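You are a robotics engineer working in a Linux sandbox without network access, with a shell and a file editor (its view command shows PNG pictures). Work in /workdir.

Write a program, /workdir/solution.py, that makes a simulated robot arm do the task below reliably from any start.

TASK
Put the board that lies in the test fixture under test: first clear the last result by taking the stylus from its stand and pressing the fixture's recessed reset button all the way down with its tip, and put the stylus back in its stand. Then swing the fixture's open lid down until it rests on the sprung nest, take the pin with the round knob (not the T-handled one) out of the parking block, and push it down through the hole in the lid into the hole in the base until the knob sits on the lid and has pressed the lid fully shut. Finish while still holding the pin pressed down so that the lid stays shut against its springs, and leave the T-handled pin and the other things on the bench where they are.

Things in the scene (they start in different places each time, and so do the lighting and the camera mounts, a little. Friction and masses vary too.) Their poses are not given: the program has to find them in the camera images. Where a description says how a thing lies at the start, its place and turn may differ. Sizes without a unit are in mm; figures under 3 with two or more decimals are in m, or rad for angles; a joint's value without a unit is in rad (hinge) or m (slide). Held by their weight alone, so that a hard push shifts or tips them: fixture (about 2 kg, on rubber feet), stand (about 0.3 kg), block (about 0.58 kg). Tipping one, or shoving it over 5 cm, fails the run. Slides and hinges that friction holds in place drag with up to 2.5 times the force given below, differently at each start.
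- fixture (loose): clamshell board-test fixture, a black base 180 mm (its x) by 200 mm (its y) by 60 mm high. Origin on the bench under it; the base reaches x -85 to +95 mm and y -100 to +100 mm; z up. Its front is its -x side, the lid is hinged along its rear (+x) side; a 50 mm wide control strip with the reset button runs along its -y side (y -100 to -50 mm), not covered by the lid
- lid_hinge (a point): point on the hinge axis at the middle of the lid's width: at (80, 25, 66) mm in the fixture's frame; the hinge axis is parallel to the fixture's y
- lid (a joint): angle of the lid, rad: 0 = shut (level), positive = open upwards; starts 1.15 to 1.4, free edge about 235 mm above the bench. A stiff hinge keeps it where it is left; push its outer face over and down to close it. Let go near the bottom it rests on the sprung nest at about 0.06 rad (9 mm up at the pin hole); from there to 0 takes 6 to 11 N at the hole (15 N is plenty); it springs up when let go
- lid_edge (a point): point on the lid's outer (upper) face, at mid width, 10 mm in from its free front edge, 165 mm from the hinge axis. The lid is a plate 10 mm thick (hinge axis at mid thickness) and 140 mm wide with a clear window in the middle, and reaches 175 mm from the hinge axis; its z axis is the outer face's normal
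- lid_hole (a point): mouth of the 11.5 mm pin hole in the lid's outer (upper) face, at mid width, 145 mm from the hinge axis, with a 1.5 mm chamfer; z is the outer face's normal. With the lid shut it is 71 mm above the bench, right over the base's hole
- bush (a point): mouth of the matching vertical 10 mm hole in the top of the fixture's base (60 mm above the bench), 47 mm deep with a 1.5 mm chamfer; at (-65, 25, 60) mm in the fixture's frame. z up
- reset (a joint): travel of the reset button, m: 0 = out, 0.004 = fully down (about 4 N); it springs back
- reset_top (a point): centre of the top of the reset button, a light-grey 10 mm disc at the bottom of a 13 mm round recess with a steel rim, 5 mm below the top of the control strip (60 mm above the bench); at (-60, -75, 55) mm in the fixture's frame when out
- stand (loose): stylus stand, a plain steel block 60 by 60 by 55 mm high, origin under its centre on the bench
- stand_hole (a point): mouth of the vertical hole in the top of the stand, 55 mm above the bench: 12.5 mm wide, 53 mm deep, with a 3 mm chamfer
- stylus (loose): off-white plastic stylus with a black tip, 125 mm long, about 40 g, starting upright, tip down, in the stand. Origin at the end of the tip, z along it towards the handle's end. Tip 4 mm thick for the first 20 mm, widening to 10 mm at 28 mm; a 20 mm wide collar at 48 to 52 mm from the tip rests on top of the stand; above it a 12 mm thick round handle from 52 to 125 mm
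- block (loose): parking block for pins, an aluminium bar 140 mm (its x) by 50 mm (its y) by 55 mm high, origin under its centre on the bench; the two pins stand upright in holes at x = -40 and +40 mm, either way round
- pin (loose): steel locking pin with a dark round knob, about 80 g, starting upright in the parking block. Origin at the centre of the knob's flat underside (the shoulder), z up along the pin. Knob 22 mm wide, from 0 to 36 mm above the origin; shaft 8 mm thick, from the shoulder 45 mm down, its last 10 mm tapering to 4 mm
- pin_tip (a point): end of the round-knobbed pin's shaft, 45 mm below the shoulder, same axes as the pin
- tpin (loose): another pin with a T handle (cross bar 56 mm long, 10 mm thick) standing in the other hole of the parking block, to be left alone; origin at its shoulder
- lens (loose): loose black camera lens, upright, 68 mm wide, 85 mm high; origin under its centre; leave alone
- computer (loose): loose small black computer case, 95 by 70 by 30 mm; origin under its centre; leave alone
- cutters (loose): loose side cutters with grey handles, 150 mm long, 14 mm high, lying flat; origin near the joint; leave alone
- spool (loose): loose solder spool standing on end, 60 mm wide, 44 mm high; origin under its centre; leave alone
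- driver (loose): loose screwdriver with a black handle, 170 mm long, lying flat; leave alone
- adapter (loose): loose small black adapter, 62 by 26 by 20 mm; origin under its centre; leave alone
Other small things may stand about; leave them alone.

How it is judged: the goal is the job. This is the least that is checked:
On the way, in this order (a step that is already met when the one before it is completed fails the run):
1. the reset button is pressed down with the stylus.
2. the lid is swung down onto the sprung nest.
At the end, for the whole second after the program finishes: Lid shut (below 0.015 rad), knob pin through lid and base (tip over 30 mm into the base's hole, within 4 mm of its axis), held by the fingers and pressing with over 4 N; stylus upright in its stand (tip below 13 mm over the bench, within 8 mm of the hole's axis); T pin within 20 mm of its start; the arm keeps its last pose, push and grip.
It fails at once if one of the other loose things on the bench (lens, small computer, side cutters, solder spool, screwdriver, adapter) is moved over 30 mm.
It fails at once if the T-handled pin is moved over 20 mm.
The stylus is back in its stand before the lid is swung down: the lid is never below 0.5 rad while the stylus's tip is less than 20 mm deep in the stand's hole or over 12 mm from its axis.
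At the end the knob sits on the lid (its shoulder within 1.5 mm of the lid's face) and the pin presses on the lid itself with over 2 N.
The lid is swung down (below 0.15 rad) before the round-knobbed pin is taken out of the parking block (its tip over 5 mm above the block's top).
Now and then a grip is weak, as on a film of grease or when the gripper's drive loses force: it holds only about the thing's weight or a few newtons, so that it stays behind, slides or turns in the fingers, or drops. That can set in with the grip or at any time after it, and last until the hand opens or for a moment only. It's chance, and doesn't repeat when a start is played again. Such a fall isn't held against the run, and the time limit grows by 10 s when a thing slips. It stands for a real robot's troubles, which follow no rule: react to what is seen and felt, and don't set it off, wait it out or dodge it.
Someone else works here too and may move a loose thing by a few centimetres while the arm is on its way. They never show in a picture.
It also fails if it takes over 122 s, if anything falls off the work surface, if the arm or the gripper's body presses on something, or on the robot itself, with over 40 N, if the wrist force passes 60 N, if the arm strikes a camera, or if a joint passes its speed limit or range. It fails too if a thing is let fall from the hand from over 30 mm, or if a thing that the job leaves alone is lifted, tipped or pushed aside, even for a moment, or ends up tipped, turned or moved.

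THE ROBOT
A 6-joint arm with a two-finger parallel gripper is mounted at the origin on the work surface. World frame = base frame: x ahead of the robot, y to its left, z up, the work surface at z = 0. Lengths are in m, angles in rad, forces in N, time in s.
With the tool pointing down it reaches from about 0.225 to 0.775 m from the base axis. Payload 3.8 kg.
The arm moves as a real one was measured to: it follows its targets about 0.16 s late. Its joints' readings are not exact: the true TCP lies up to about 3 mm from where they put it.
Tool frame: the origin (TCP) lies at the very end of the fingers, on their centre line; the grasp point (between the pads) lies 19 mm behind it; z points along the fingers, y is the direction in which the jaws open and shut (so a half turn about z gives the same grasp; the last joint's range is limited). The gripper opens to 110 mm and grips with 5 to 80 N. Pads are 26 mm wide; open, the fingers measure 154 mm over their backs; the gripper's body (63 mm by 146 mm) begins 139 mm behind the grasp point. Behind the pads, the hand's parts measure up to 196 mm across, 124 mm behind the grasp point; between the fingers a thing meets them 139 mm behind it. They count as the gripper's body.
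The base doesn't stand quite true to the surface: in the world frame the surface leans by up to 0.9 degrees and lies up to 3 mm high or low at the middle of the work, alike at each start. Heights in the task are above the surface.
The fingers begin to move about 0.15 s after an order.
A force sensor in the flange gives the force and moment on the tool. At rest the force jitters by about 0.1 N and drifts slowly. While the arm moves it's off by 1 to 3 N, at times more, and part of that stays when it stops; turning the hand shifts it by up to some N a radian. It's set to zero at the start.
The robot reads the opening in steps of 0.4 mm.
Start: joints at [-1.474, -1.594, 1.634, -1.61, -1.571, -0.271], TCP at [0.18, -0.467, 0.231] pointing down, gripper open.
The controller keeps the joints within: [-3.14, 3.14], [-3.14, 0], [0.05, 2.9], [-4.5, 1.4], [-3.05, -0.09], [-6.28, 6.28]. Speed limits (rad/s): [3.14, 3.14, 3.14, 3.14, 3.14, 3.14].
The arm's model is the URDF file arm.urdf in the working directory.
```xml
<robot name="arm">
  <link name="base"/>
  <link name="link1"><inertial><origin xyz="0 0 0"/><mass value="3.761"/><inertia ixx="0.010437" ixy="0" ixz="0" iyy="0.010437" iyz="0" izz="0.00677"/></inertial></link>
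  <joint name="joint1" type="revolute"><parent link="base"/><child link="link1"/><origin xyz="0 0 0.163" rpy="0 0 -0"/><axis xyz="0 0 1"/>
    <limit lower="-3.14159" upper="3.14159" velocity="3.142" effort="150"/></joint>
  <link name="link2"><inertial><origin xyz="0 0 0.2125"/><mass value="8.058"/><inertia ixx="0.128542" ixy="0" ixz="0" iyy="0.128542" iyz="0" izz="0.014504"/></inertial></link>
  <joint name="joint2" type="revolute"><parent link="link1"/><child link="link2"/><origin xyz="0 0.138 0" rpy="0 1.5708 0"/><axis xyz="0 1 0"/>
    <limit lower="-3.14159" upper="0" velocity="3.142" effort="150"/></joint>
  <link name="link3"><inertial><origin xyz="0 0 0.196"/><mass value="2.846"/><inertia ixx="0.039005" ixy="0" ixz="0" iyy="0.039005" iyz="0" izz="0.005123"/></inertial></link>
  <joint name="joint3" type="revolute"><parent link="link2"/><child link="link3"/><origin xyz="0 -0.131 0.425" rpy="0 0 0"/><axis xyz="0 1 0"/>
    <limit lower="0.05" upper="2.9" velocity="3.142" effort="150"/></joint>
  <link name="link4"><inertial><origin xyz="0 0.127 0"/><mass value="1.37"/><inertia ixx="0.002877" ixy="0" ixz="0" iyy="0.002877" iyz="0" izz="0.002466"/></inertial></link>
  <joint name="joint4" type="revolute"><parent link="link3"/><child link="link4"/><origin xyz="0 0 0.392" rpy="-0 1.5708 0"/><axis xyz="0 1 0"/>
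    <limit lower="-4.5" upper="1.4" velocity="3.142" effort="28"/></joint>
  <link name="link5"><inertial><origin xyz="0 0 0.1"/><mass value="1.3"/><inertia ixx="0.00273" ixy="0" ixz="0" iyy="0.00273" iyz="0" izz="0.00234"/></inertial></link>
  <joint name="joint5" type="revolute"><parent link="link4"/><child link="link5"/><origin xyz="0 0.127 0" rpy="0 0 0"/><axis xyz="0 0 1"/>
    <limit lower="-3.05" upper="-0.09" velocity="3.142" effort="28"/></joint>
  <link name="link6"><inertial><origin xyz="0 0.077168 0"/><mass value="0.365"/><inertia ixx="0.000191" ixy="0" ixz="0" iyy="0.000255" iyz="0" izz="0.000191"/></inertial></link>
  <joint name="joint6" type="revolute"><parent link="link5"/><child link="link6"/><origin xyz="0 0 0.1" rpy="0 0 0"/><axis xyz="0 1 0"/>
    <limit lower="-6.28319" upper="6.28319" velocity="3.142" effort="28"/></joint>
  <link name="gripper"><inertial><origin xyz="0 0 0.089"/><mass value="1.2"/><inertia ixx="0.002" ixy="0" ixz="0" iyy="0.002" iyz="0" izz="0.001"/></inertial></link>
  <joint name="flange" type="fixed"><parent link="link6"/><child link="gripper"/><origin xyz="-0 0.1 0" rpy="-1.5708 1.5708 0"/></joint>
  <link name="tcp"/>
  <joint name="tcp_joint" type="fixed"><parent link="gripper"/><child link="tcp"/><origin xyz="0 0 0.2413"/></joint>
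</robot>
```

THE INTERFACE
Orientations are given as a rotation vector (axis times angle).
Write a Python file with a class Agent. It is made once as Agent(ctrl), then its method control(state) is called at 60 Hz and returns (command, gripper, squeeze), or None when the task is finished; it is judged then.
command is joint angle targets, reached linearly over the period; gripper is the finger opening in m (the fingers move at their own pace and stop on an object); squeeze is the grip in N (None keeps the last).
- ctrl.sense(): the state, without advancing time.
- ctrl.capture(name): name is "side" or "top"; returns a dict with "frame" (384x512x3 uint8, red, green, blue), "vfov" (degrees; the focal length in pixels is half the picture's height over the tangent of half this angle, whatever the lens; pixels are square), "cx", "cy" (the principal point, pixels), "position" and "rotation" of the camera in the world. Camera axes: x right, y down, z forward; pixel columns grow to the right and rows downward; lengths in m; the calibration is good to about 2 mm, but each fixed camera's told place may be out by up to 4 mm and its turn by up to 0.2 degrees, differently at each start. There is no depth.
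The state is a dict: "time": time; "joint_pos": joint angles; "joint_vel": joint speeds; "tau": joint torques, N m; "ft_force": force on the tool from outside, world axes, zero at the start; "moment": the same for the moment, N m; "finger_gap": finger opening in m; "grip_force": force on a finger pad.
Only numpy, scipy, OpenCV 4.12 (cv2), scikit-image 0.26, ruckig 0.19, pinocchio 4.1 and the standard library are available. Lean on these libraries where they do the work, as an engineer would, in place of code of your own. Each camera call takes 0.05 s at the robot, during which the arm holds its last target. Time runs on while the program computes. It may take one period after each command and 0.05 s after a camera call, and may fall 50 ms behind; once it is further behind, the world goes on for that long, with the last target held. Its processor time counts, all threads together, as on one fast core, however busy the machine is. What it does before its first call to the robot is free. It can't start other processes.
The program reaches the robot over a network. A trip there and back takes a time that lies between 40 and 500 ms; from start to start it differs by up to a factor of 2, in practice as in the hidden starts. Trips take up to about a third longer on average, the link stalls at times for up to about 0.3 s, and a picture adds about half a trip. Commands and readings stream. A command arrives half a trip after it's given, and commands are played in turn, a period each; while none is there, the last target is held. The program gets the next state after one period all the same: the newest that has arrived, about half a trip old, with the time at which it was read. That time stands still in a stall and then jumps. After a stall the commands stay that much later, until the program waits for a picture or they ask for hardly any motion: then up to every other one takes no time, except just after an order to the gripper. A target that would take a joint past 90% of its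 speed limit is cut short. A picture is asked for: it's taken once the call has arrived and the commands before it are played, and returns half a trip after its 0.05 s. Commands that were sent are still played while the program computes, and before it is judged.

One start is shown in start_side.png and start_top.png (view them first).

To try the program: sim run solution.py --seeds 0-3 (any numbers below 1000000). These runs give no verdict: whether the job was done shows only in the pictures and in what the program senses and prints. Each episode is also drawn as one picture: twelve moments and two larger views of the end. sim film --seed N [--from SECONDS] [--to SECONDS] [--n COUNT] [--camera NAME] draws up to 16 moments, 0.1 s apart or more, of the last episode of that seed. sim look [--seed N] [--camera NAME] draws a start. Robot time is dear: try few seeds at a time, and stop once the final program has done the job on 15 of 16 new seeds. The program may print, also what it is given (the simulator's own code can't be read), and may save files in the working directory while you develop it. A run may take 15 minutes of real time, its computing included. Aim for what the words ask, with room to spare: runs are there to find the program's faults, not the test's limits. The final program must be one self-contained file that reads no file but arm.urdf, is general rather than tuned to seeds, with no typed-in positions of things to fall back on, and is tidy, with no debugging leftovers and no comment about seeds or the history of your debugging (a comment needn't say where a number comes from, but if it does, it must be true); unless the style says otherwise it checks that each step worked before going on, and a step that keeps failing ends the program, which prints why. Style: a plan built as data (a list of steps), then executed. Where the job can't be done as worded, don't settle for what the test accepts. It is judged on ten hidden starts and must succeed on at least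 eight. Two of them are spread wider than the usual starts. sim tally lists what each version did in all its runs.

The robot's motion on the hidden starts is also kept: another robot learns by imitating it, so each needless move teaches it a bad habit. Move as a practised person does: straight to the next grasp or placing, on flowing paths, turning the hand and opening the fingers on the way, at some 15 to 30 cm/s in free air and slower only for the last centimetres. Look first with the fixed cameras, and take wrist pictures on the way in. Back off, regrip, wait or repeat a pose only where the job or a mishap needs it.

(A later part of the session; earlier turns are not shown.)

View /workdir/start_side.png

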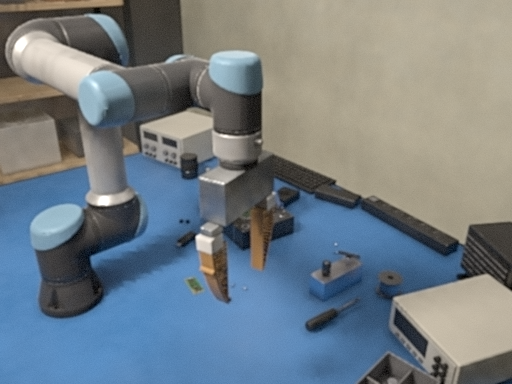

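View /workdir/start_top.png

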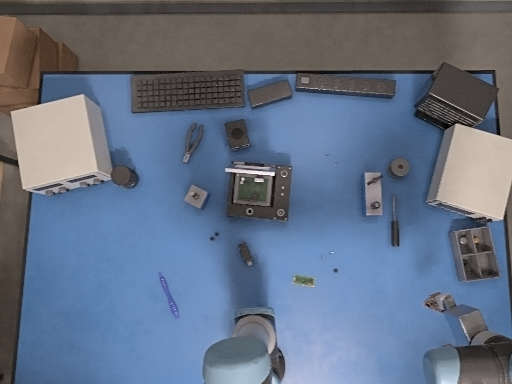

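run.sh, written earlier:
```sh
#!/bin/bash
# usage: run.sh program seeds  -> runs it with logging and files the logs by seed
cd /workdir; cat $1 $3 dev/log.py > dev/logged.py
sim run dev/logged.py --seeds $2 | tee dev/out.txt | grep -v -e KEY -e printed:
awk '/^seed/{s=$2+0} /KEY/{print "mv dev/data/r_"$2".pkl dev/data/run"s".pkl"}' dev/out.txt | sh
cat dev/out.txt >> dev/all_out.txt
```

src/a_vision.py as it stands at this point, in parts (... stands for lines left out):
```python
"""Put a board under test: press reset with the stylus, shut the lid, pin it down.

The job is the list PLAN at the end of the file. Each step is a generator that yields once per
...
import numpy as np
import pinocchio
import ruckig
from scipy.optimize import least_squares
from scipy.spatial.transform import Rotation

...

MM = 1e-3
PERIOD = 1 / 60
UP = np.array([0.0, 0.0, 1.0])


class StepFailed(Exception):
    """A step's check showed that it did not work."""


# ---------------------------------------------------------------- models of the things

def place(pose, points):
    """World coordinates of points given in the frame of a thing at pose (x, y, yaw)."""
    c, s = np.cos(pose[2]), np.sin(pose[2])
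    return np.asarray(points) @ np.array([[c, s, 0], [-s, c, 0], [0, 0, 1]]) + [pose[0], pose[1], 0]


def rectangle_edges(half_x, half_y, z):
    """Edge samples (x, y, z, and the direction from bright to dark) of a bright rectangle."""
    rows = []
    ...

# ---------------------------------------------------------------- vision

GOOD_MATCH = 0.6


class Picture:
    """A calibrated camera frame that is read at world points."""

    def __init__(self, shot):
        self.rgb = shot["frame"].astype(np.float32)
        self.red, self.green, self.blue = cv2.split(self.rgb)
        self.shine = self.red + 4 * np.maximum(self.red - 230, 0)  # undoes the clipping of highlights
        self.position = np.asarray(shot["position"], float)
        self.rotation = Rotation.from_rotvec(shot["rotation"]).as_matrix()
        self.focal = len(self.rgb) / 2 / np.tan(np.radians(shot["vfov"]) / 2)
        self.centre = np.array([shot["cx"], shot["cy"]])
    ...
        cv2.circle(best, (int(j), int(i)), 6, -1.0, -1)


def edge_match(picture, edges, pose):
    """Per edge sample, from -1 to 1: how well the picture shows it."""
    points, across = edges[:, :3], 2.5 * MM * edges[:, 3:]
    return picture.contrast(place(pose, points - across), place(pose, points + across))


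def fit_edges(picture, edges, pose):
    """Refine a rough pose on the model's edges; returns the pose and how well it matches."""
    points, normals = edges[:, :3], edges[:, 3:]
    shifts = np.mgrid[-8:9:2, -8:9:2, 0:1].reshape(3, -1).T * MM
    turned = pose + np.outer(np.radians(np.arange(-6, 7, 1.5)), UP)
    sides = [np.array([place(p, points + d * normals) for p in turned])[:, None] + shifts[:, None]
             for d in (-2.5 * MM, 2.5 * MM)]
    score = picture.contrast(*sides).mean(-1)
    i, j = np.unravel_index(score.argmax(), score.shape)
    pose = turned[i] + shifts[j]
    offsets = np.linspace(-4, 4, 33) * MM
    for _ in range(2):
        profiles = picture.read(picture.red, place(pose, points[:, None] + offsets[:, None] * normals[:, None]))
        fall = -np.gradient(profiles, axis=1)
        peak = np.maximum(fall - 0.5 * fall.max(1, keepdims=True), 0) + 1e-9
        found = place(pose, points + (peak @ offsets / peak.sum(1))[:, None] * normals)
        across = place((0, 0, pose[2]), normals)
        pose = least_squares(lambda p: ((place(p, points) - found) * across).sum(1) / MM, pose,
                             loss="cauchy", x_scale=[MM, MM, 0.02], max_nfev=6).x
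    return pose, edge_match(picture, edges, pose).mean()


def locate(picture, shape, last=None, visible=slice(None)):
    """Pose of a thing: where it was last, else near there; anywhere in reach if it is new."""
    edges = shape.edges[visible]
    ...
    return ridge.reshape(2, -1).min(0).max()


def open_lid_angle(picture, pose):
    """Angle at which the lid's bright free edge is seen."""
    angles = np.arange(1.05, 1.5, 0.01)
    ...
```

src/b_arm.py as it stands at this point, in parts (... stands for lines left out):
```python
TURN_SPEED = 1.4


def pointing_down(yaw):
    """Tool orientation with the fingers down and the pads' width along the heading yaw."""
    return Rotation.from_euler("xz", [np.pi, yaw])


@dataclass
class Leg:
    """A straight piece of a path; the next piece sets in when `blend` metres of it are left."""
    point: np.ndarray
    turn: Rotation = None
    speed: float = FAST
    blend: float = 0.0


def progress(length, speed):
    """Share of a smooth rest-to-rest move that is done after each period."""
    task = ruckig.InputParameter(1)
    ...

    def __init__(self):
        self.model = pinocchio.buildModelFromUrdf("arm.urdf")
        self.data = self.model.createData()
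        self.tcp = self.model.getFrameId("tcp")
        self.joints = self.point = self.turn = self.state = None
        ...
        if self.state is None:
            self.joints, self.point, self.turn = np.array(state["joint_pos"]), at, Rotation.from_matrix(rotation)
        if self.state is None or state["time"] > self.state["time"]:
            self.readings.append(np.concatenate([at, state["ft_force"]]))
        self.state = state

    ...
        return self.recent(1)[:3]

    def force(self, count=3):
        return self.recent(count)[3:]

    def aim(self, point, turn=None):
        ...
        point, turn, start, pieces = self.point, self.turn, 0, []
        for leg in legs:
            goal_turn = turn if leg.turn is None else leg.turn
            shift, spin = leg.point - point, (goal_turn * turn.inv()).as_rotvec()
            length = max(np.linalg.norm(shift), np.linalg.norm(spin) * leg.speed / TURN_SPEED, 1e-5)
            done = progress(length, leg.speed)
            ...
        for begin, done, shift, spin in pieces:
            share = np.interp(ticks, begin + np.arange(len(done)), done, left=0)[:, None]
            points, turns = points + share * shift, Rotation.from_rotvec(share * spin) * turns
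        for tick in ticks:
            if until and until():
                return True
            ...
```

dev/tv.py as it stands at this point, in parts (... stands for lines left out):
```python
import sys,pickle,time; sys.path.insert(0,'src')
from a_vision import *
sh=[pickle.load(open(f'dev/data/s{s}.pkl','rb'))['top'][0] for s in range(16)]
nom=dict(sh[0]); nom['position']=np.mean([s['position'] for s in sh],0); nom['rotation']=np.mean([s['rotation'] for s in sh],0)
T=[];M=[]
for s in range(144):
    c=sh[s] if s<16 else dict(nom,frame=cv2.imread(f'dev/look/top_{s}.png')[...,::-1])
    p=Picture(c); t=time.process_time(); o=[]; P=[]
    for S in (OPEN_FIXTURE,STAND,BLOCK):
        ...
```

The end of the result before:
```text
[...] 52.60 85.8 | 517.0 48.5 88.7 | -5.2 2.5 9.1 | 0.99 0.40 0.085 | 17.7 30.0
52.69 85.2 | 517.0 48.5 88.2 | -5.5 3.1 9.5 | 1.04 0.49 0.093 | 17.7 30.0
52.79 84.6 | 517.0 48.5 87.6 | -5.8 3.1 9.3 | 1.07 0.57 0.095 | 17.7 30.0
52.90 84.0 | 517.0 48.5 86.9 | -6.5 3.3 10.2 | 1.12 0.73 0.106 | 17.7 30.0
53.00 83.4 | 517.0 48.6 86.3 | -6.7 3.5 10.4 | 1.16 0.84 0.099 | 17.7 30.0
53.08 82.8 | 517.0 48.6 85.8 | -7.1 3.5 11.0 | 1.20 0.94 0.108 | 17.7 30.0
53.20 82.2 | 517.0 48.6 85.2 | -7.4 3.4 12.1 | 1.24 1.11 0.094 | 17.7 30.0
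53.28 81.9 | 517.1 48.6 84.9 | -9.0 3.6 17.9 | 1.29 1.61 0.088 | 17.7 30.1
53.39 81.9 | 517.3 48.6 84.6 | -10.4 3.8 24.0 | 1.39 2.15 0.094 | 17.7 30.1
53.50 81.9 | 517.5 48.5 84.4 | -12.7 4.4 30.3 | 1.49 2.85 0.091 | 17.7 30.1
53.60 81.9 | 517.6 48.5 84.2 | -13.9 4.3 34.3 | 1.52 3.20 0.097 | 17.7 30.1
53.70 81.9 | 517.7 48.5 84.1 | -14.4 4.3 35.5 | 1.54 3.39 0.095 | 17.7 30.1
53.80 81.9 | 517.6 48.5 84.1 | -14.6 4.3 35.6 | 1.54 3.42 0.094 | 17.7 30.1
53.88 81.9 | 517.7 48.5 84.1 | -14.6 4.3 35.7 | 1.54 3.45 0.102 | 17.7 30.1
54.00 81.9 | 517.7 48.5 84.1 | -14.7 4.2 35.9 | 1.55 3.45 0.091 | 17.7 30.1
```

```bash
cd /workdir; python3 - <<'E'
s=open('src/a_vision.py').read()
a=s.index('def place('); b=s.index('def rectangle_edges')
s=s[:a]+'''def turned(yaw, vectors):
    c, s = np.cos(yaw), np.sin(yaw)
    return np.asarray(vectors) @ np.array([[c, s, 0], [-s, c, 0], [0, 0, 1]])


def at_height(point, z):
    return np.array([point[0], point[1], z])


def place(pose, points):
    """Bench coordinates of points given in the frame of a thing at pose (x, y, yaw)."""
    return turned(pose[2], points) + at_height(pose, 0)


'''+s[b:]
s=s.replace('''UP = np.array([0.0, 0.0, 1.0])
''','''UP = np.array([0.0, 0.0, 1.0])

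# Lean and height of the bench under the robot, measured by touch. All poses are in this frame.
BENCH = pinocchio.SE3(Rotation.from_rotvec([0.013, 0.0, 0]).as_matrix(), 3 * MM * UP)
''')
s=s.replace('np.asarray(shot["position"], float)','BENCH.actInv(np.asarray(shot["position"], float))').replace('self.rotation = Rotation','self.rotation = BENCH.rotation.T @ Rotation').replace("read at world points","read at points in space")
s=s.replace("turned = pose +","poses = pose +").replace("for p in turned]","for p in poses]").replace("pose = turned[i]","pose = poses[i]").replace("place((0, 0, pose[2]), normals)","turned(pose[2], normals)")
a=s.index('def edge_match'); b=s.index('def fit_edges')
s=s[:a]+'''def edge_match(picture, edges, pose):
    """From -1 to 1: how well the picture shows the edges, along the worse of the two axes."""
    points, across = edges[:, :3], 2.5 * MM * edges[:, 3:]
    shown = picture.contrast(place(pose, points - across), place(pose, points + across))
    weights = edges[:, 3:5] ** 2
    return (shown @ weights / weights.sum(0)).min()


def fixes_pose(shape, visible):
    """Whether the visible edges are enough to give both place and turn."""
    points, normals = shape.edges[visible, :3], shape.edges[visible, 3:]
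    lever = np.cross(points - shape.edges[:, :3].mean(0), normals)[:, 2] / max(shape.half_size)
    rows = np.column_stack([normals[:, :2], lever])
    return visible.mean() > 0.45 and np.linalg.eigvalsh(rows.T @ rows)[0] > 5


'''+s[b:]
s=s.replace("edge_match(picture, edges, pose).mean()","edge_match(picture, edges, pose)")
a=s.index('def locate('); b=s.index('def open_lid_angle')
s=s[:a]+'''def find(picture, shape):
    """Pose of a thing that stands in full view, anywhere within the arm's reach."""
    candidates = outline_candidates(picture, shape, (0.48, 0), (0.34, 0.62), 8)
    pose, match = max((fit_edges(picture, shape.edges, c) for c in candidates), key=lambda fit: fit[1])
    if match < GOOD_MATCH:
        raise StepFailed(f"the {shape.name} is not to be seen")
    return pose


def find_again(picture, shape, last, in_view):
    """Pose of a thing at or near its last pose, and the edges that gave it; None if not seen."""
    def fit(guess):
        visible = in_view(place(guess, shape.edges[:, :3]))
        if not fixes_pose(shape, visible):
            return guess, -1.0, visible
        return *fit_edges(picture, shape.edges[visible], guess), visible

    fits = [fit(last)]
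    if fits[0][1] < SURE_MATCH:
        fits += map(fit, outline_candidates(picture, shape, last[:2], [max(shape.half_size) + 0.09] * 2, 4))
    pose, match, visible = max(fits, key=lambda f: f[1])
    needed = GOOD_MATCH if visible.mean() > 0.9 else SURE_MATCH
    return (pose, shape.edges[visible]) if match > needed else None


def knob_evidence(picture, seat):
    """High if the pin at this seat shows as a dark ring, low if it shows as a dark bar."""
    angles = np.radians(np.arange(0, 360, 6))
    centres = seat + np.mgrid[-2:3:2, -2:3:2, 0:1].reshape(3, -1).T * MM

    def around(spoke):
        points = np.array([turned(a, np.array(spoke) * MM) for a in angles])
        return picture.read(picture.blue, centres[:, None, None] + points).mean(-1)

    on_bar, *beside = (around([(r, side, 27) for r in range(13, 24, 2)]) for side in (0, -9, 9))
    bar = (1 - on_bar / np.minimum(*beside)).reshape(len(centres), 2, -1).min(1).max()
    ring = 1 - np.quantile(around([(9, 0, 33)]), 0.85, axis=1) / np.median(around([(19, 0, 20)]))
    return ring.max() - bar


'''+s[b:]
s=s.replace("GOOD_MATCH = 0.6","GOOD_MATCH, SURE_MATCH = 0.55, 0.72")
open('src/a_vision.py','w').write(s)

s=open('src/b_arm.py').read()
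s=s.replace('''        self.data = self.model''','''        self.model.jointPlacements[1] = BENCH.actInv(self.model.jointPlacements[1])
        self.data = self.model''')
s=s.replace('''[at, state["ft_force"]]''','''[at, state["ft_force"], state["moment"]]''').replace("return self.recent(count)[3:]","return self.recent(count)[3:6]")
s=s.replace('''    def aim(''','''    def side_force(self, count=3):
        """Level force near the fingertips, from the moments, which are steadier than the forces."""
        moment = self.recent(count)[6:]
        return np.array([-moment[1], moment[0], 0]) / 0.27

    def in_view(self, eye, points, joints):
        """Which of the points the arm, taken as a chain of balls, leaves in sight of the eye."""
        tcp, rotation = self.forward(np.asarray(joints))
        _, jaw, along = rotation.T
        elbow, wrist1, wrist2, wrist3 = (self.data.oMi[i].translation for i in range(3, 7))
        finger = (max(self.opening, 22 * MM) / 2 + 0.012) * jaw
        rods = [(elbow, wrist1, 0.05), (1.3 * wrist1 - 0.3 * wrist2, wrist2, 0.048),
                (1.4 * wrist2 - 0.4 * wrist3, wrist3, 0.048), (wrist3 - 0.045 * along, tcp - 0.25 * along, 0.047),
                (tcp, tcp + 0.06 * along, 0.014)]
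        rods += [(tcp - back * along - 0.054 * jaw, tcp - back * along + 0.054 * jaw, 0.04) for back in (0.17, 0.22)]
        rods += [(tcp + side * finger, tcp + side * finger - 0.14 * along, 0.023) for side in (-1, 1)]
        centres = np.vstack([np.linspace(a, b, 9) for a, b, _ in rods]) - eye
        radii = np.repeat([radius for _, _, radius in rods], 9)
        rays = (points - eye) / np.linalg.norm(points - eye, axis=-1, keepdims=True)
        return ((centres ** 2).sum(1) - (rays @ centres.T) ** 2 > radii ** 2).all(-1)

    def aim(''')
s=s.replace('''"""A straight piece of a path; the next piece sets in when `blend` metres of it are left."""
    point: np.ndarray''','''"""A move to a point or along a curve of points. The next leg sets in `blend` before its end."""
    to: np.ndarray''')
a=s.index("            shift, spin = leg.point"); b=s.index("        for tick in ticks")
s=s[:a]+'''            curve, spin = np.vstack([point, leg.to]), (goal_turn * turn.inv()).as_rotvec()
            run = np.append(0, np.cumsum(np.linalg.norm(np.diff(curve, axis=0), axis=1) + 1e-6))
            length = max(run[-1], np.linalg.norm(spin) * leg.speed / TURN_SPEED)
            done = progress(length, leg.speed)
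            pieces.append((start, done, make_interp_spline(run / run[-1], curve - point, k=1), spin))
            start += np.argmax((1 - done) * length <= leg.blend) + 1
            point, turn = curve[-1], goal_turn
        ticks = np.arange(max(begin + len(done) for begin, done, _, _ in pieces))
        points, turns = self.point, self.turn
        for begin, done, shift, spin in pieces:
            share = np.interp(ticks, begin + np.arange(len(done)), done, left=0)
            points, turns = points + shift(share), Rotation.from_rotvec(np.outer(share, spin)) * turns
'''+s[b:]
open('src/b_arm.py','w').write(s)
E
sed -i 's/^from scipy.optimize/from scipy.interpolate import make_interp_spline\nfrom scipy.optimize/' src/a_vision.py
cat > dev/tv.py <<'E'
import sys,pickle,time; sys.path.insert(0,'src')
from a_vision import *
sh=[pickle.load(open(f'dev/data/s{s}.pkl','rb'))['top'][0] for s in range(16)]
nom=dict(sh[0]); nom['position']=np.mean([s['position'] for s in sh],0); nom['rotation']=np.mean([s['rotation'] for s in sh],0)
M=[];T=[]
for s in range(144):
    c=sh[s] if s<16 else dict(nom,frame=cv2.imread(f'dev/look/top_{s}.png')[...,::-1])
    p=Picture(c); SS=(OPEN_FIXTURE,STAND,BLOCK); P=[find(p,S) for S in SS]
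    seats=place(P[2],PIN_SEATS); e=[knob_evidence(p,x) for x in seats]
    rel=turned(-P[0][2],at_height(P[1]-P[0],0))
    M.append([edge_match(p,S.edges,q) for S,q in zip(SS,P)]+[min(e),max(e),np.ptp(e),rel[0],abs(rel[1])])
    for x in (seats[np.argmax(e)]+.02*UP,at_height(P[1],.055)):
        T.append(cv2.resize(cv2.getRectSubPix(np.ascontiguousarray(c['frame'][...,::-1]),(26,26),tuple(p.project(x))),None,fx=3,fy=3))
np.set_printoptions(linewidth=200,precision=2,suppress=True); print(np.quantile(M,[0,.02,.5,.98,1],axis=0))
cv2.imwrite('dev/z.png',np.vstack([np.hstack(T[i:i+24]) for i in range(0,288,24)]))
E
python3 dev/tv.py
cat > src/c_job.py <<'E'


# ---------------------------------------------------------------- the job

@dataclass(frozen=True)
class Tool:
    """A thing that stands tip down in a holder. Lengths are measured from its tip."""
    name: str
    holder: Shape
    width: float
    length: float
    shoulder: float
    grip: float
    play: float
    squeeze: float
    carry_height: float


STYLUS = Tool("stylus", STAND, width=12 * MM, length=125 * MM, shoulder=48 * MM, grip=60 * MM,
              play=1.2 * MM, squeeze=14.0, carry_height=0.19)
PIN = Tool("pin", BLOCK, width=22 * MM, length=81 * MM, shoulder=45 * MM, grip=54 * MM,
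           play=1.2 * MM, squeeze=18.0, carry_height=0.175)
OPENING = 46 * MM
BUTTON_BOTTOM = 51 * MM
LID_SHUT = 71 * MM
LID_TOP = HINGE[2] + LID_LENGTH
HOLD_FORCE = 19.0
SEARCH = np.array([(0, 0), (0, 6), (0, -6), (5, 3), (-5, -3), (5, -3), (-5, 3)]) @ np.eye(2, 3) * MM


class Dropped(StepFailed):
    """The tool has left the fingers."""


class Job:
    """What is known of the scene, and the actions that the plan is made of."""

    def __init__(self, ctrl, arm):
        self.ctrl, self.arm = ctrl, arm
        self.first_picture = self.picture = None
        self.first_poses, self.poses = {}, {}
        self.fixture = OPEN_FIXTURE
        self.lid_angle = None
        self.seats = {STYLUS: HOLDER_HEIGHT * UP}
        self.bias = np.zeros(3)  # where the arm has to go, less where the camera sees the spot
        self.held = None
        self.reach = None  # how far the held tool's tip is below the TCP
        self.slipped = False
        self.taken_from = None

    def say(self, text):
        print(f"{self.arm.state['time']:6.1f} s  {text}")

    def spot(self, shape, point):
        return place(self.poses[shape.name], point) + self.bias

    def seat(self, tool):
        return self.spot(tool.holder, self.seats[tool])

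    # -- feeling

    def watch_grip(self):
        if self.held is None:
            return
        if self.arm.state["finger_gap"] < 0.3 * self.held.width:
            name, self.held, self.taken_from = self.held.name, None, None
            raise Dropped(f"the {name} slipped out of the fingers")
        if self.grip_is_weak() and not self.slipped:
            self.slipped = True
            self.say(f"the grip on the {self.held.name} gave way; it may have slid")

    def grip_is_weak(self):
        return self.arm.state["grip_force"] < 0.6 * self.held.squeeze

    def bump(self, limit):
        """A test for a force of more than `limit` on top of the present one."""
        rest = self.arm.force(8)
        return lambda: np.linalg.norm(self.arm.force() - rest) > limit

    def support(self, limit):
        """A test for an upward force of more than `limit` on top of the present one."""
        rest = self.arm.force(15)[2]
        return lambda: self.arm.force()[2] - rest > limit

    def close_fingers(self, tool):
        arm = self.arm
        arm.squeeze = tool.squeeze
        for arm.opening in np.arange(arm.opening, tool.width, -0.1 * PERIOD):
            yield
        arm.opening = 0.0
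        firm = yield from arm.hold(1.2, lambda: arm.state["grip_force"] > 0.8 * tool.squeeze
                                   and arm.state["finger_gap"] < tool.width + MM)
        if not firm or arm.state["finger_gap"] < 0.5 * tool.width:
            yield from self.open_fingers()
            raise StepFailed(f"no firm grip on the {tool.name}")
        self.held, self.reach, self.slipped = tool, tool.grip, False

    def open_fingers(self):
        self.held, self.arm.opening = None, OPENING
        yield from self.arm.hold(0.25)

    # -- looking

    def look(self, *shapes):
        """Update the poses of the things from a new picture; returns those that were not found."""
        self.picture = picture = Picture(self.ctrl.capture("top"))
        joints = self.ctrl.sense()["joint_pos"]
        missing = []
        for shape in shapes:
            last, first = self.poses[shape.name], self.first_poses[shape.name]
            found = find_again(picture, shape, last, lambda p: self.arm.in_view(picture.position, p, joints))
            if found is None:
                missing.append(shape)
                continue
            pose, edges = found
            print("DBG look", shape.name, np.round((pose - last) * 1e3, 1), len(edges), len(shape.edges), round(edge_match(picture, edges, pose), 2))
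            pose[2] = last[2] + (pose[2] - last[2] + np.pi / 2) % np.pi - np.pi / 2
            if shape is not SHUT_FIXTURE and np.linalg.norm((pose - first)[:2]) < 10 * MM and abs(pose - first)[2] < 0.2:
                # A partial view skews the fit; the same edges in the first picture show by how much.
                pose += first - fit_edges(self.first_picture, edges, first)[0]
            if np.linalg.norm((pose - last)[:2]) > 10 * MM:
                self.say(f"the {shape.name} has been moved")
            self.poses[shape.name] = pose
        return missing

    def would_see(self, shapes, point, turn):
        joints, eye = self.arm.inverse(point, turn), self.picture.position
        return all(fixes_pose(s, self.arm.in_view(eye, place(self.poses[s.name], s.edges[:, :3]), joints))
                   for s in shapes)

    def approach(self, goal, turn, shapes, lead=()):
        """Head for the goal, stop as late on the way as the things can be seen, and look."""
        start = lead[-1].to if lead else self.arm.point
        corners = self.corners(start, goal)
        previous = [start, *corners][-1]
        distance = np.linalg.norm(goal - previous)
        inward = -at_height(goal, 0) / np.linalg.norm(goal[:2])
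        options = [(back + 3 * aside, at_height(goal + (previous - goal) * back / distance, goal[2]) + aside * inward)
                   for back in np.arange(0, min(distance, 0.25), 0.02) for aside in (0, 0.03, 0.06, 0.1)]
        stops = (stop for _, stop in sorted(options, key=lambda option: option[0]))
        stop = next((s for s in stops if self.clear_of_lid(s) and self.would_see(shapes, s, turn)), goal)
        print("DBG stop", np.round((stop - goal) * 1e3))
        yield from self.arm.move(*lead, *self.route(start, stop, turn))
        missing = self.look(*shapes)
        if missing:
            yield from self.stand_back()
            missing = self.look(*missing)
        if missing:
            raise StepFailed(f"the {missing[0].name} is not to be seen as expected")

    def stand_back(self):
        """Draw the hand towards the base, out of the top camera's way."""
        here = self.arm.point
        radius = np.linalg.norm(here[:2])
        yield from self.arm.move(*self.route(here, at_height(here * max(radius - 0.2, 0.3) / radius, here[2])))

    def learn_from_shove(self, tool):
        """Closing jaws centre the tool and drag its holder along, which shows the camera's error."""
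        if self.taken_from is None:
            return
        shove, self.taken_from = self.seat(tool) - self.taken_from, None
        jaw = self.arm.turn.apply([0, 1, 0])
        if np.linalg.norm(shove) < 10 * MM:
            along = shove @ jaw
            self.bias -= jaw * (along + np.sign(along) * np.interp(abs(along), [0.2 * MM, 0.7 * MM], [0, tool.play]))
        print("DBG shove", np.round(shove * 1e3, 1), "bias", np.round(self.bias * 1e3, 1))

    # -- keeping clear of the open lid

    def lid_distance(self, points):
        """Level distance of points from the open lid."""
        pose = self.poses["fixture"]
        local = turned(-pose[2], points - at_height(pose, 0) - self.bias)[..., :2]
        low = [lid_point(self.lid_angle, LID_LENGTH, -10 * MM)[0], HINGE[1] - 70 * MM]
        high = HINGE[:2] + [5 * MM, 70 * MM]
        return np.linalg.norm(local - np.clip(local, low, high), axis=-1)

    def clear_of_lid(self, points):
        return self.fixture is SHUT_FIXTURE or np.all(
            (self.lid_distance(points) > (55 if self.held else 70) * MM) | (points[..., 2] > LID_TOP + 20 * MM))

    def corners(self, start, goal):
        """Points to pass so as to miss the open lid: round its front with a tool, else over it."""
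        line = np.linspace(start, goal, 60)
        blocked = [p for p in line if not self.clear_of_lid(p)]
        if not blocked:
            return []
        if self.held:
            return [at_height(min((self.spot(self.fixture, [-50 * MM, HINGE[1] + side, 0]) for side in (-0.13, 0.13)),
                                  key=lambda c: sum(not self.clear_of_lid(at_height(p, 0)) for end in (start, goal)
                                                    for p in np.linspace(end, c, 20))), goal[2])]
        return [at_height(p, LID_TOP + 35 * MM) for p in (blocked[0], blocked[-1])]

    def route(self, start, goal, turn=None, blend=0.0):
        return [Leg(rounded([start, *self.corners(start, goal), goal]), turn, blend=blend)]

    def grasp_turn(self, tool):
        """Jaws across the pin block for both tools, so that what the first grasp shows of the
        camera's error serves the second, unless the gripper's body would come near the open lid."""
        body = rectangle_edges(32 * MM, 75 * MM, 0)[:, :3]
        yaws = self.poses["block"][2] + np.radians(sorted(range(-90, 91, 10), key=abs))
        if self.fixture is SHUT_FIXTURE:
            return self.arm.pointing_down(yaws[0])
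        room = [min(self.lid_distance(self.seat(tool) + turned(yaw, body)).min(), 25 * MM) for yaw in yaws]
        return self.arm.pointing_down(yaws[np.argmax(room)])

    def rise(self, height, blend=25 * MM):
        """The leg, if one is needed, that lifts the hand straight up before it travels."""
        here = self.arm.point
        return [Leg(at_height(here, height), speed=0.2, blend=blend)] if here[2] < height - 5 * MM else []

    # -- the steps

    def survey(self):
        self.first_picture = self.picture = Picture(self.ctrl.capture("top"))
        self.first_poses = {shape.name: find(self.picture, shape) for shape in (OPEN_FIXTURE, STAND, BLOCK)}
        self.poses = dict(self.first_poses)
        self.seats[PIN] = max(PIN_SEATS, key=lambda s: knob_evidence(self.picture, self.spot(BLOCK, s)))
        self.lid_angle = open_lid_angle(self.picture, self.poses["fixture"])
        print("DBG", {k: np.round(v, 3).tolist() for k, v in self.poses.items()}, self.lid_angle)
        yield

    def take(self, tool):
        arm = self.arm
        arm.opening = OPENING
        top = HOLDER_HEIGHT + tool.length - tool.shoulder
        hover = top + 35 * MM
        yield from self.approach(at_height(self.seat(tool), hover), self.grasp_turn(tool),
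                                 [tool.holder, self.fixture], self.rise(hover))
        seat = self.seat(tool)
        blocked = yield from arm.move(
            *self.route(arm.point, at_height(seat, hover), self.grasp_turn(tool), blend=15 * MM),
            Leg(seat + (tool.grip - tool.shoulder) * UP, speed=0.12), until=self.bump(10))
        if blocked:
            arm.aim(arm.position())
            raise StepFailed(f"the fingers met something on the way to the {tool.name}")
        yield from self.close_fingers(tool)
        self.taken_from = seat

    def carry(self, shape, point):
        """Carry the held tool towards a point of a thing, and look on the way in."""
        tool = self.held
        shapes = [shape] if self.taken_from is None else [shape, tool.holder]
        yield from self.approach(at_height(self.spot(shape, point), tool.carry_height), self.arm.turn, shapes,
                                 self.rise(tool.carry_height))
        self.learn_from_shove(tool)

    def lower_to(self, mouth, blend):
        """Legs that bring the held tool's tip to just over a hole; slowly if it may have slid."""
        here = self.arm.point
        return [*self.route(here, at_height(mouth, here[2]), blend=8 * MM),
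                Leg(mouth + (self.reach + 4 * MM) * UP, speed=0.025 if self.slipped else 0.12, blend=blend)]

    def back_off(self, touch, lift):
        self.arm.aim(at_height(self.arm.point, touch))
        yield from self.arm.move(Leg(self.arm.point + lift * UP, speed=0.1))
        yield from self.arm.settle()

    def press_reset(self):
        arm = self.arm
        yield from self.carry(self.fixture, RESET_RIM)
        offsets = list(SEARCH)
        for _ in range(len(SEARCH) + 2):
            rim = self.spot(self.fixture, RESET_RIM) + arm.turn.apply(offsets[0])
            deepest = at_height(rim, BUTTON_BOTTOM + STYLUS.shoulder - 8 * MM)
            stopped = self.support(7.5)
            slow_from = rim[2] + self.reach + 4 * MM
            touched = yield from arm.move(*self.lower_to(rim, 0.3 * MM),
                                          Leg(rim + (self.reach - 6 * MM) * UP, speed=0.012, blend=0.2 * MM),
                                          Leg(deepest, speed=0.006), until=stopped)
            if not touched:
                raise StepFailed("the stylus met nothing where the button should be")
            touch, spring = arm.position()[2], arm.force_before_stop()
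            print("DBG press", round((touch - BUTTON_BOTTOM - self.reach) * 1e3, 1), round(spring, 2), np.round(rim, 3), np.round(self.seat(STYLUS), 3))
            if touch > slow_from - MM:
                self.reach = touch - BUTTON_BOTTOM
                self.slipped = False
                yield from self.back_off(touch, 13 * MM)
            elif spring > 1.3:
                self.reach, self.slipped = touch - BUTTON_BOTTOM, False
                arm.aim(at_height(rim, touch - 1.5 * MM))
                yield from arm.hold(0.1)
                return
            else:
                self.say("the stylus is not on the button")
                self.reach, self.slipped = touch - rim[2], False
                yield from self.back_off(touch, 5 * MM)
                offsets.pop(0)
                if not offsets:
                    break
        raise StepFailed("the button's spring was not felt")

    def put_back(self, tool):
        arm = self.arm
        yield from self.carry(tool.holder, self.seats[tool])
        mouth = self.seat(tool)
        seated = mouth + (self.reach - tool.shoulder + MM) * UP
        stopped = self.support(5)
        touched = yield from arm.move(*self.lower_to(mouth, 2 * MM), Leg(seated + 5 * MM * UP, speed=0.05, blend=MM),
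                                      Leg(seated, speed=0.02), until=stopped)
        if not touched:
            yield from arm.settle(stopped)
        touch = arm.position()[2]
        print("DBG put", touched, round((touch - seated[2]) * 1e3, 1))
        if touch - seated[2] > tool.shoulder - 10 * MM:
            yield from self.back_off(touch, 10 * MM)
            raise StepFailed(f"the {tool.name} did not enter its hole")
        if stopped():
            arm.aim(at_height(mouth, touch))
        yield from self.open_fingers()

    def close_lid(self):
        arm = self.arm

        def fingertips(angle, above=0.0):
            return self.spot(self.fixture, lid_point(angle, 155 * MM, above) + [11 * MM, 0, 0])

        def hover():
            return (at_height(fingertips(self.lid_angle, 18 * MM), LID_TOP + 25 * MM),
                    arm.pointing_down(self.poses["fixture"][2]))

        yield from self.approach(*hover(), [self.fixture], self.rise(LID_TOP + 25 * MM, blend=0.12))
        self.lid_angle = self.lid_angle
        arc = [fingertips(self.lid_angle, 18 * MM), *map(fingertips, np.linspace(self.lid_angle, 0.14, 30))]
        rest = arm.force(8)
        jammed = self.bump(25)
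        stopped = yield from arm.move(Leg(*hover(), blend=15 * MM), Leg(arc[0], speed=0.15, blend=12 * MM),
                                      Leg(arc[1:], speed=0.16, blend=2 * MM),
                                      Leg(fingertips(LID_REST - 0.025), speed=0.035), until=jammed)
        if stopped:
            arm.aim(arm.position())
            raise StepFailed("the lid does not give way")
        yield from arm.settle(jammed)
        print("DBG lid", np.round(arm.force() - rest, 1))
        self.fixture = SHUT_FIXTURE

    def insert_pin(self):
        arm = self.arm
        yield from self.carry(self.fixture, LID_HOLE)
        for offset in SEARCH:
            mouth = self.spot(self.fixture, LID_HOLE) + arm.turn.apply(offset)
            stopped = self.support(4.5)
            self.rest = arm.force(15)[2], arm.side_force(3)
            touched = yield from arm.move(*self.lower_to(mouth, 0), until=stopped)
            while not touched and not stopped():
                depth = mouth[2] + self.reach - arm.position()[2]
                if depth > PIN.shoulder + 3 * MM:
                    break
                if depth < -4 * MM:
                    self.rest = arm.force(15)[2], arm.side_force(6)
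                speed = 0.02 if arm.point[2] > mouth[2] + self.reach - PIN.shoulder else 0.012
                self.give_way(speed if arm.point[2] > LID_SHUT + self.reach - PIN.shoulder else 0)
                yield
            self.touch = arm.position()[2]
            depth = mouth[2] + self.reach - self.touch
            print("DBG pin", round((PIN.shoulder - depth) * 1e3, 1), np.round((arm.point - mouth)[:2] * 1e3, 1), np.round(arm.side_force() - self.rest[1], 1), np.round(mouth, 3), np.round(self.seat(PIN), 3))
            if depth > 16 * MM:
                return
            self.say("the pin is not in the lid's hole")
            yield from self.back_off(self.touch, max(depth, 0) + 5 * MM)
        raise StepFailed("the lid's hole was not found")

    def give_way(self, speed):
        """One period of going down at this speed while yielding to sideways forces."""
        sideways = np.clip(0.4 * MM * (self.arm.side_force() - self.rest[1]), -3 * MM, 3 * MM)
        self.arm.aim(self.arm.point + (sideways - speed * UP) * PERIOD)

    def press_lid_shut(self):
        arm = self.arm
        arm.squeeze = 40.0
        while arm.point[2] > self.touch - 8 * MM:
            self.give_way(0.012)
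            yield
        for _ in range(30):
            self.give_way(0)
            yield
        steady = 0
        for _ in range(round(6 / PERIOD)):
            force = arm.force()[2] - self.rest[0]
            steady = steady + 1 if abs(force - HOLD_FORCE) < 3 and not self.grip_is_weak() else 0
            if arm.position()[2] < LID_SHUT + 4 * MM or force < 4:
                break
            if steady > 0.25 / PERIOD:
                print("DBG shut", round(force, 1), "travel", round((self.touch - arm.position()[2]) * 1e3, 1), "z", round((arm.position()[2] - LID_SHUT) * 1e3, 1), np.round(arm.side_force() - self.rest[1], 1))
                return
            self.give_way(0.12 * MM * (HOLD_FORCE - force))
            yield
        raise StepFailed("the pin does not hold the lid shut")


# ---------------------------------------------------------------- the plan

@dataclass(frozen=True)
class Step:
    name: str
    action: object
    arguments: tuple = ()
    if_dropped: str = None


PLAN = [
    Step("survey the bench", Job.survey),
    Step("take the stylus", Job.take, (STYLUS,)),
    Step("press reset", Job.press_reset, if_dropped="take the stylus"),
    Step("put the stylus back", Job.put_back, (STYLUS,)),
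    Step("swing the lid down", Job.close_lid),
    Step("take the pin", Job.take, (PIN,)),
    Step("insert the pin", Job.insert_pin, if_dropped="take the pin"),
    Step("press the lid shut", Job.press_lid_shut),
]


class Agent:
    def __init__(self, ctrl):
        self.arm = Arm()
        self.job = Job(ctrl, self.arm)
        self.ticks = self.execute(PLAN)

    def execute(self, plan):
        for step in plan:
            try:
                for _ in step.action(self.job, *step.arguments):
                    yield True
                    self.job.watch_grip()
                self.job.say(f"done: {step.name}")
            except StepFailed as failure:
                self.job.say(f"failed: {step.name}: {failure}")
                for _ in self.arm.hold(1): yield True
                self.job.ctrl.capture("top"); self.job.ctrl.capture("side")
                return

    def control(self, state):
        self.arm.update(state)
        if not next(self.ticks, False):
            return None
        return self.arm.joints, self.arm.opening, self.arm.squeeze
E
python3 - <<'E'
s=open('src/b_arm.py').read()
a=s.index('def pointing_down'); b=s.index('@dataclass')
s=s[:a]+s[b:]
s=s.replace('''def progress(''','''def rounded(points, cut=0.05):
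    """The polyline through the points with its corners rounded off."""
    curve, share = [], np.linspace(0, 1, 15)[:, None]
    for before, corner, after in zip(points, points[1:], points[2:]):
        a, b = ((p - corner) * min(0.5, cut / (np.linalg.norm(p - corner) + 1e-9)) for p in (before, after))
        curve.extend(corner + (1 - share) ** 2 * a + share ** 2 * b)
    return np.array([*curve, points[-1]])


def progress(''')
s=s.replace('''    def aim(''','''    def force_before_stop(self):
        """Upward force over the last millimetres of a descent, less that in the free air above."""
        rows = np.array(self.readings)[::-1]
        above = rows[:, 2] - rows[0, 2]
        descent = np.cumprod((above < 10 * MM) & (above > np.maximum.accumulate(above) - 0.5 * MM)) > 0
        near, free = descent & (above > 1.6 * MM) & (above < 3.2 * MM), descent & (above > 5.5 * MM)
        return np.median(rows[near, 5]) - np.median(rows[free, 5]) if near.any() and free.any() else 0.0

    def pointing_down(self, yaw):
        """Fingers down and jaws across the heading yaw: the nearer of the two such orientations."""
        turns = [Rotation.from_euler("xz", [np.pi, yaw + half]) for half in (0, np.pi)]
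        return min(turns, key=lambda turn: (turn * self.turn.inv()).magnitude())

    def aim(''')
s+='''
    def settle(self, until=lambda: False):
        """Wait for the readings to show that the arm has caught up with its target."""
        yield from self.hold(1.0, lambda: until() or np.linalg.norm(self.position() - self.point) < 1.5 * MM)
'''
open('src/b_arm.py','w').write(s)
E
cat src/[abc]_*.py > dev/e.py; time dev/run.sh dev/e.py 0-3
```

View /workdir/dev/z.png

```text
[[ 0.74  0.84  0.57 -0.81  0.17  0.38 -0.32  0.14]
 [ 0.79  0.85  0.8  -0.68  0.21  0.44 -0.26  0.16]
 [ 0.91  0.95  0.93 -0.41  0.34  0.76 -0.07  0.28]
 [ 0.98  0.99  0.97 -0.16  0.47  1.06  0.16  0.44]
 [ 0.98  1.    0.99 -0.11  0.49  1.26  0.2   0.46]]
seed 0: ran (36.77 s, 0.41 s of it while the program computed)
  peaks (forces smoothed over 0.04 s; joint_speed as a share of its limit): {'wrist_N': 16.79, 'joint_speed': 0.25}
    DBG {'fixture': [0.578, -0.07, -0.275], 'stand': [0.45, -0.355, -0.219], 'block': [0.602, 0.237, 0.027]} 1.3500000000000003
       0.8 s  done: survey the bench
    DBG stop [-36. -14.   0.]
    DBG look stand [ -0.4   1.  -10.1] 33 56 0.99
    DBG look fixture [-0.   0.   0.4] 88 88 0.9
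       5.0 s  done: take the stylus
    DBG stop [ -4. -20.   0.]
       6.5 s  the grip on the stylus gave way; it may have slid
    DBG look fixture [-0.2  0.  -5.2] 45 88 0.91
    DBG look stand [-0.2  2.5 -5.8] 56 56 0.99
    DBG shove [-0.2  2.5  0. ] bias [ 0.1 -3.7 -0. ]
    DBG press 2.6 2.95 [ 0.5  -0.13  0.06] [ 0.45  -0.357  0.055]
      12.0 s  done: press reset
    DBG stop [ 38. 176.   0.]
    DBG look stand [  1.5  -0.4 -15.6] 50 56 0.99
    DBG put False 0.9
      17.3 s  done: put the stylus back
    DBG stop [0. 0. 0.]
    DBG look fixture [0.3 0.1 3. ] 57 88 0.98
    DBG lid [-1.6 -0.2  8.5]
      23.1 s  done: swing the lid down
    DBG stop [ -20. -139.    0.]
    DBG look block [-0.1  2.8 -4.7] 52 96 0.92
    DBG look fixture [-1.1  0.2  5.9] 50 88 0.96
      27.5 s  done: take the pin
    DBG stop [0. 0. 0.]
    DBG look fixture [ 0.4  0.  -1.2] 48 88 0.9
    DBG look block [ 0.2 -0.4  4.1] 96 96 0.93
    DBG shove [ 0.2 -3.2  0. ] bias [-0.   0.7  0. ]
    DBG pin -2.5 [ 0.2 -1.5] [ 0.1 -0.6  0. ] [ 0.521 -0.028  0.08 ] [0.562 0.233 0.055]
      34.1 s  done: insert the pin
    DBG shut 17.3 travel 7.1 z 8.1 [-5.   1.8  0. ]
      35.2 s  done: press the lid shut
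seed 1: ran (39.52 s, 0.43 s of it while the program computed)
  peaks (forces smoothed over 0.04 s; joint_speed as a share of its limit): {'wrist_N': 15.25, 'joint_speed': 0.28}
    DBG {'fixture': [0.597, 0.133, 0.249], 'stand': [0.504, 0.403, 0.195], 'block': [0.626, -0.18, 0.005]} 1.2300000000000002
       0.7 s  done: survey the bench
    DBG stop [ -77. -206.    0.]
    DBG look stand [-0.6  0.9  1. ] 31 56 0.9
    DBG look fixture [0.  0.1 1.3] 88 88 0.89
       7.1 s  done: take the stylus
    DBG stop [-42.  77.   0.]
    DBG look fixture [-0.9  0.1 -0.9] 47 88 0.91
    DBG look stand [0.1 6.7 6.9] 56 56 0.93
    DBG shove [0.1 6.7 0. ] bias [ 0.  -7.9 -0. ]
    DBG press -1.3 3.35 [0.558 0.037 0.06 ] [0.504 0.402 0.055]
      13.3 s  done: press reset
    DBG stop [  32. -218.    0.]
    DBG look stand [-0.  -0.1  1.8] 56 56 0.92
    DBG put False 1.5
      18.9 s  done: put the stylus back
    DBG stop [-63. 102.   0.]
    DBG look fixture [-0.9  0.2  2.6] 60 88 0.89
    DBG lid [-0.1  1.   6.1]
      24.4 s  done: swing the lid down
    DBG stop [-84. 137.   0.]
    DBG look block [-1.1 -0.8 -3.1] 51 96 0.89
    DBG look fixture [-0.6  0.   1.7] 72 88 0.91
      28.6 s  done: take the pin
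    DBG stop [0. 0. 0.]
    DBG look fixture [-0.1 -0.   5.1] 61 88 0.85
    DBG look block [-0.2 -0.3  1.5] 96 96 0.92
    DBG shove [-0.2 -0.3  0. ] bias [ 0.  -7.5 -0. ]
    DBG pin -0.9 [-0. -0.] [-0.7  0.1  0. ] [0.528 0.133 0.08 ] [ 0.666 -0.187  0.055]
      35.0 s  done: insert the pin
    DBG shut 16.5 travel 8.6 z 8.2 [-1.3 -0.1  0. ]
      38.0 s  done: press the lid shut
seed 2: ran (28.02 s, 0.46 s of it while the program computed)
  peaks (forces smoothed over 0.04 s; joint_speed as a share of its limit): {'wrist_N': 25.07, 'joint_speed': 0.23}; upsets: ['fixture was moved 19 mm at 11.2 s']
    DBG {'fixture': [0.568, -0.018, -0.23], 'stand': [0.628, 0.282, -0.364], 'block': [0.562, -0.338, -0.183]} 1.3000000000000003
       0.8 s  done: survey the bench
    DBG stop [-103. -171.    0.]
    DBG look stand [-1.7  0.9  4.2] 38 56 0.97
    DBG look fixture [-0.5  0.5 -3.6] 45 88 0.95
       6.9 s  done: take the stylus
    DBG stop [-59.   9.   0.]
    DBG look fixture [-0.4  0.2 -2.2] 56 88 0.98
    DBG look stand [-0.1 -0.4 11.1] 56 56 0.96
    DBG shove [ 1.4 -0.7  0. ] bias [0.2 1.  0. ]
    DBG press 6.8 0.65 [ 0.493 -0.076  0.06 ] [0.628 0.283 0.055]
      12.2 s  the stylus is not on the button
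    DBG press 8.8 0.0 [ 0.494 -0.071  0.06 ] [0.628 0.283 0.055]
      13.8 s  the stylus is not on the button
    DBG press 8.8 0.0 [ 0.492 -0.082  0.06 ] [0.628 0.283 0.055]
      15.6 s  the stylus is not on the button
    DBG press 8.6 0.0 [ 0.489 -0.073  0.06 ] [0.628 0.283 0.055]
      17.5 s  the stylus is not on the button
    DBG press 9.1 0.0 [ 0.497 -0.08   0.06 ] [0.628 0.283 0.055]
      19.5 s  the stylus is not on the button
      24.8 s  failed: press reset: the stylus met nothing where the button should be
seed 3: ran (34.79 s, 0.48 s of it while the program computed)
  peaks (forces smoothed over 0.04 s; joint_speed as a share of its limit): {'wrist_N': 22.85, 'joint_speed': 0.2}; upsets: ['fixture was moved 25 mm at 4.4 s']
    DBG {'fixture': [0.637, 0.001, 0.045], 'stand': [0.61, -0.279, 0.399], 'block': [0.485, 0.304, 0.106]} 1.1800000000000002
       0.7 s  done: survey the bench
    DBG stop [-55. -23.   0.]
    DBG look stand [ -1.1  -0.1 -11.4] 30 56 0.91
    DBG look fixture [-0.   0.   0.3] 88 88 0.93
       5.3 s  done: take the stylus
    DBG stop [-27. -16.   0.]
    DBG look fixture [-13.3  21.6  -5.2] 48 88 0.93
       7.2 s  the fixture has been moved
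    DBG look stand [  0.6  -2.1 -14.5] 44 56 0.94
    DBG shove [ 0.2 -2.   0. ] bias [-0.3  3.2  0. ]
    DBG press -1.1 2.24 [ 0.566 -0.052  0.06 ] [ 0.61  -0.277  0.055]
      10.9 s  done: press reset
    DBG stop [-31. 157.   0.]
    DBG look stand [ 0.8  0.2 -7.8] 36 56 0.94
    DBG put False 1.3
      16.1 s  done: put the stylus back
    DBG stop [ -35. -177.    0.]
    DBG look fixture [ 0.1 -0.2 -1.7] 42 88 0.93
    DBG lid [ 1.3 -0.8  8.6]
      21.7 s  done: swing the lid down
    DBG stop [-50. -34.   0.]
    DBG look block [-1.  -0.8 10.7] 64 96 0.95
    DBG look fixture [0.2 0.4 8. ] 88 88 0.89
      25.8 s  done: take the pin
    DBG stop [0. 0. 0.]
    DBG look fixture [-0.5 -0.   2. ] 52 88 0.85
    DBG look block [-0.  -0.3  5.1] 96 96 0.94
    DBG shove [-0.  -0.5  0. ] bias [-0.5  4.5  0. ]
    DBG pin -2.5 [ 0.6 -1.2] [-0.  -0.5  0. ] [0.557 0.049 0.08 ] [0.444 0.303 0.055]
      32.0 s  done: insert the pin
    DBG shut 17.5 travel 6.3 z 8.9 [ 3.  -0.1  0. ]
      33.3 s  done: press the lid shut
seed 0 drawn, picture: /workdir/pics/film_21_0.png
seed 1 drawn, picture: /workdir/pics/film_21_1.png
seed 2 drawn, picture: /workdir/pics/film_21_2.png
seed 3 drawn, picture: /workdir/pics/film_21_3.png
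4 run

real	1m6.265s
user	0m0.060s
sys	0m0.002s
```

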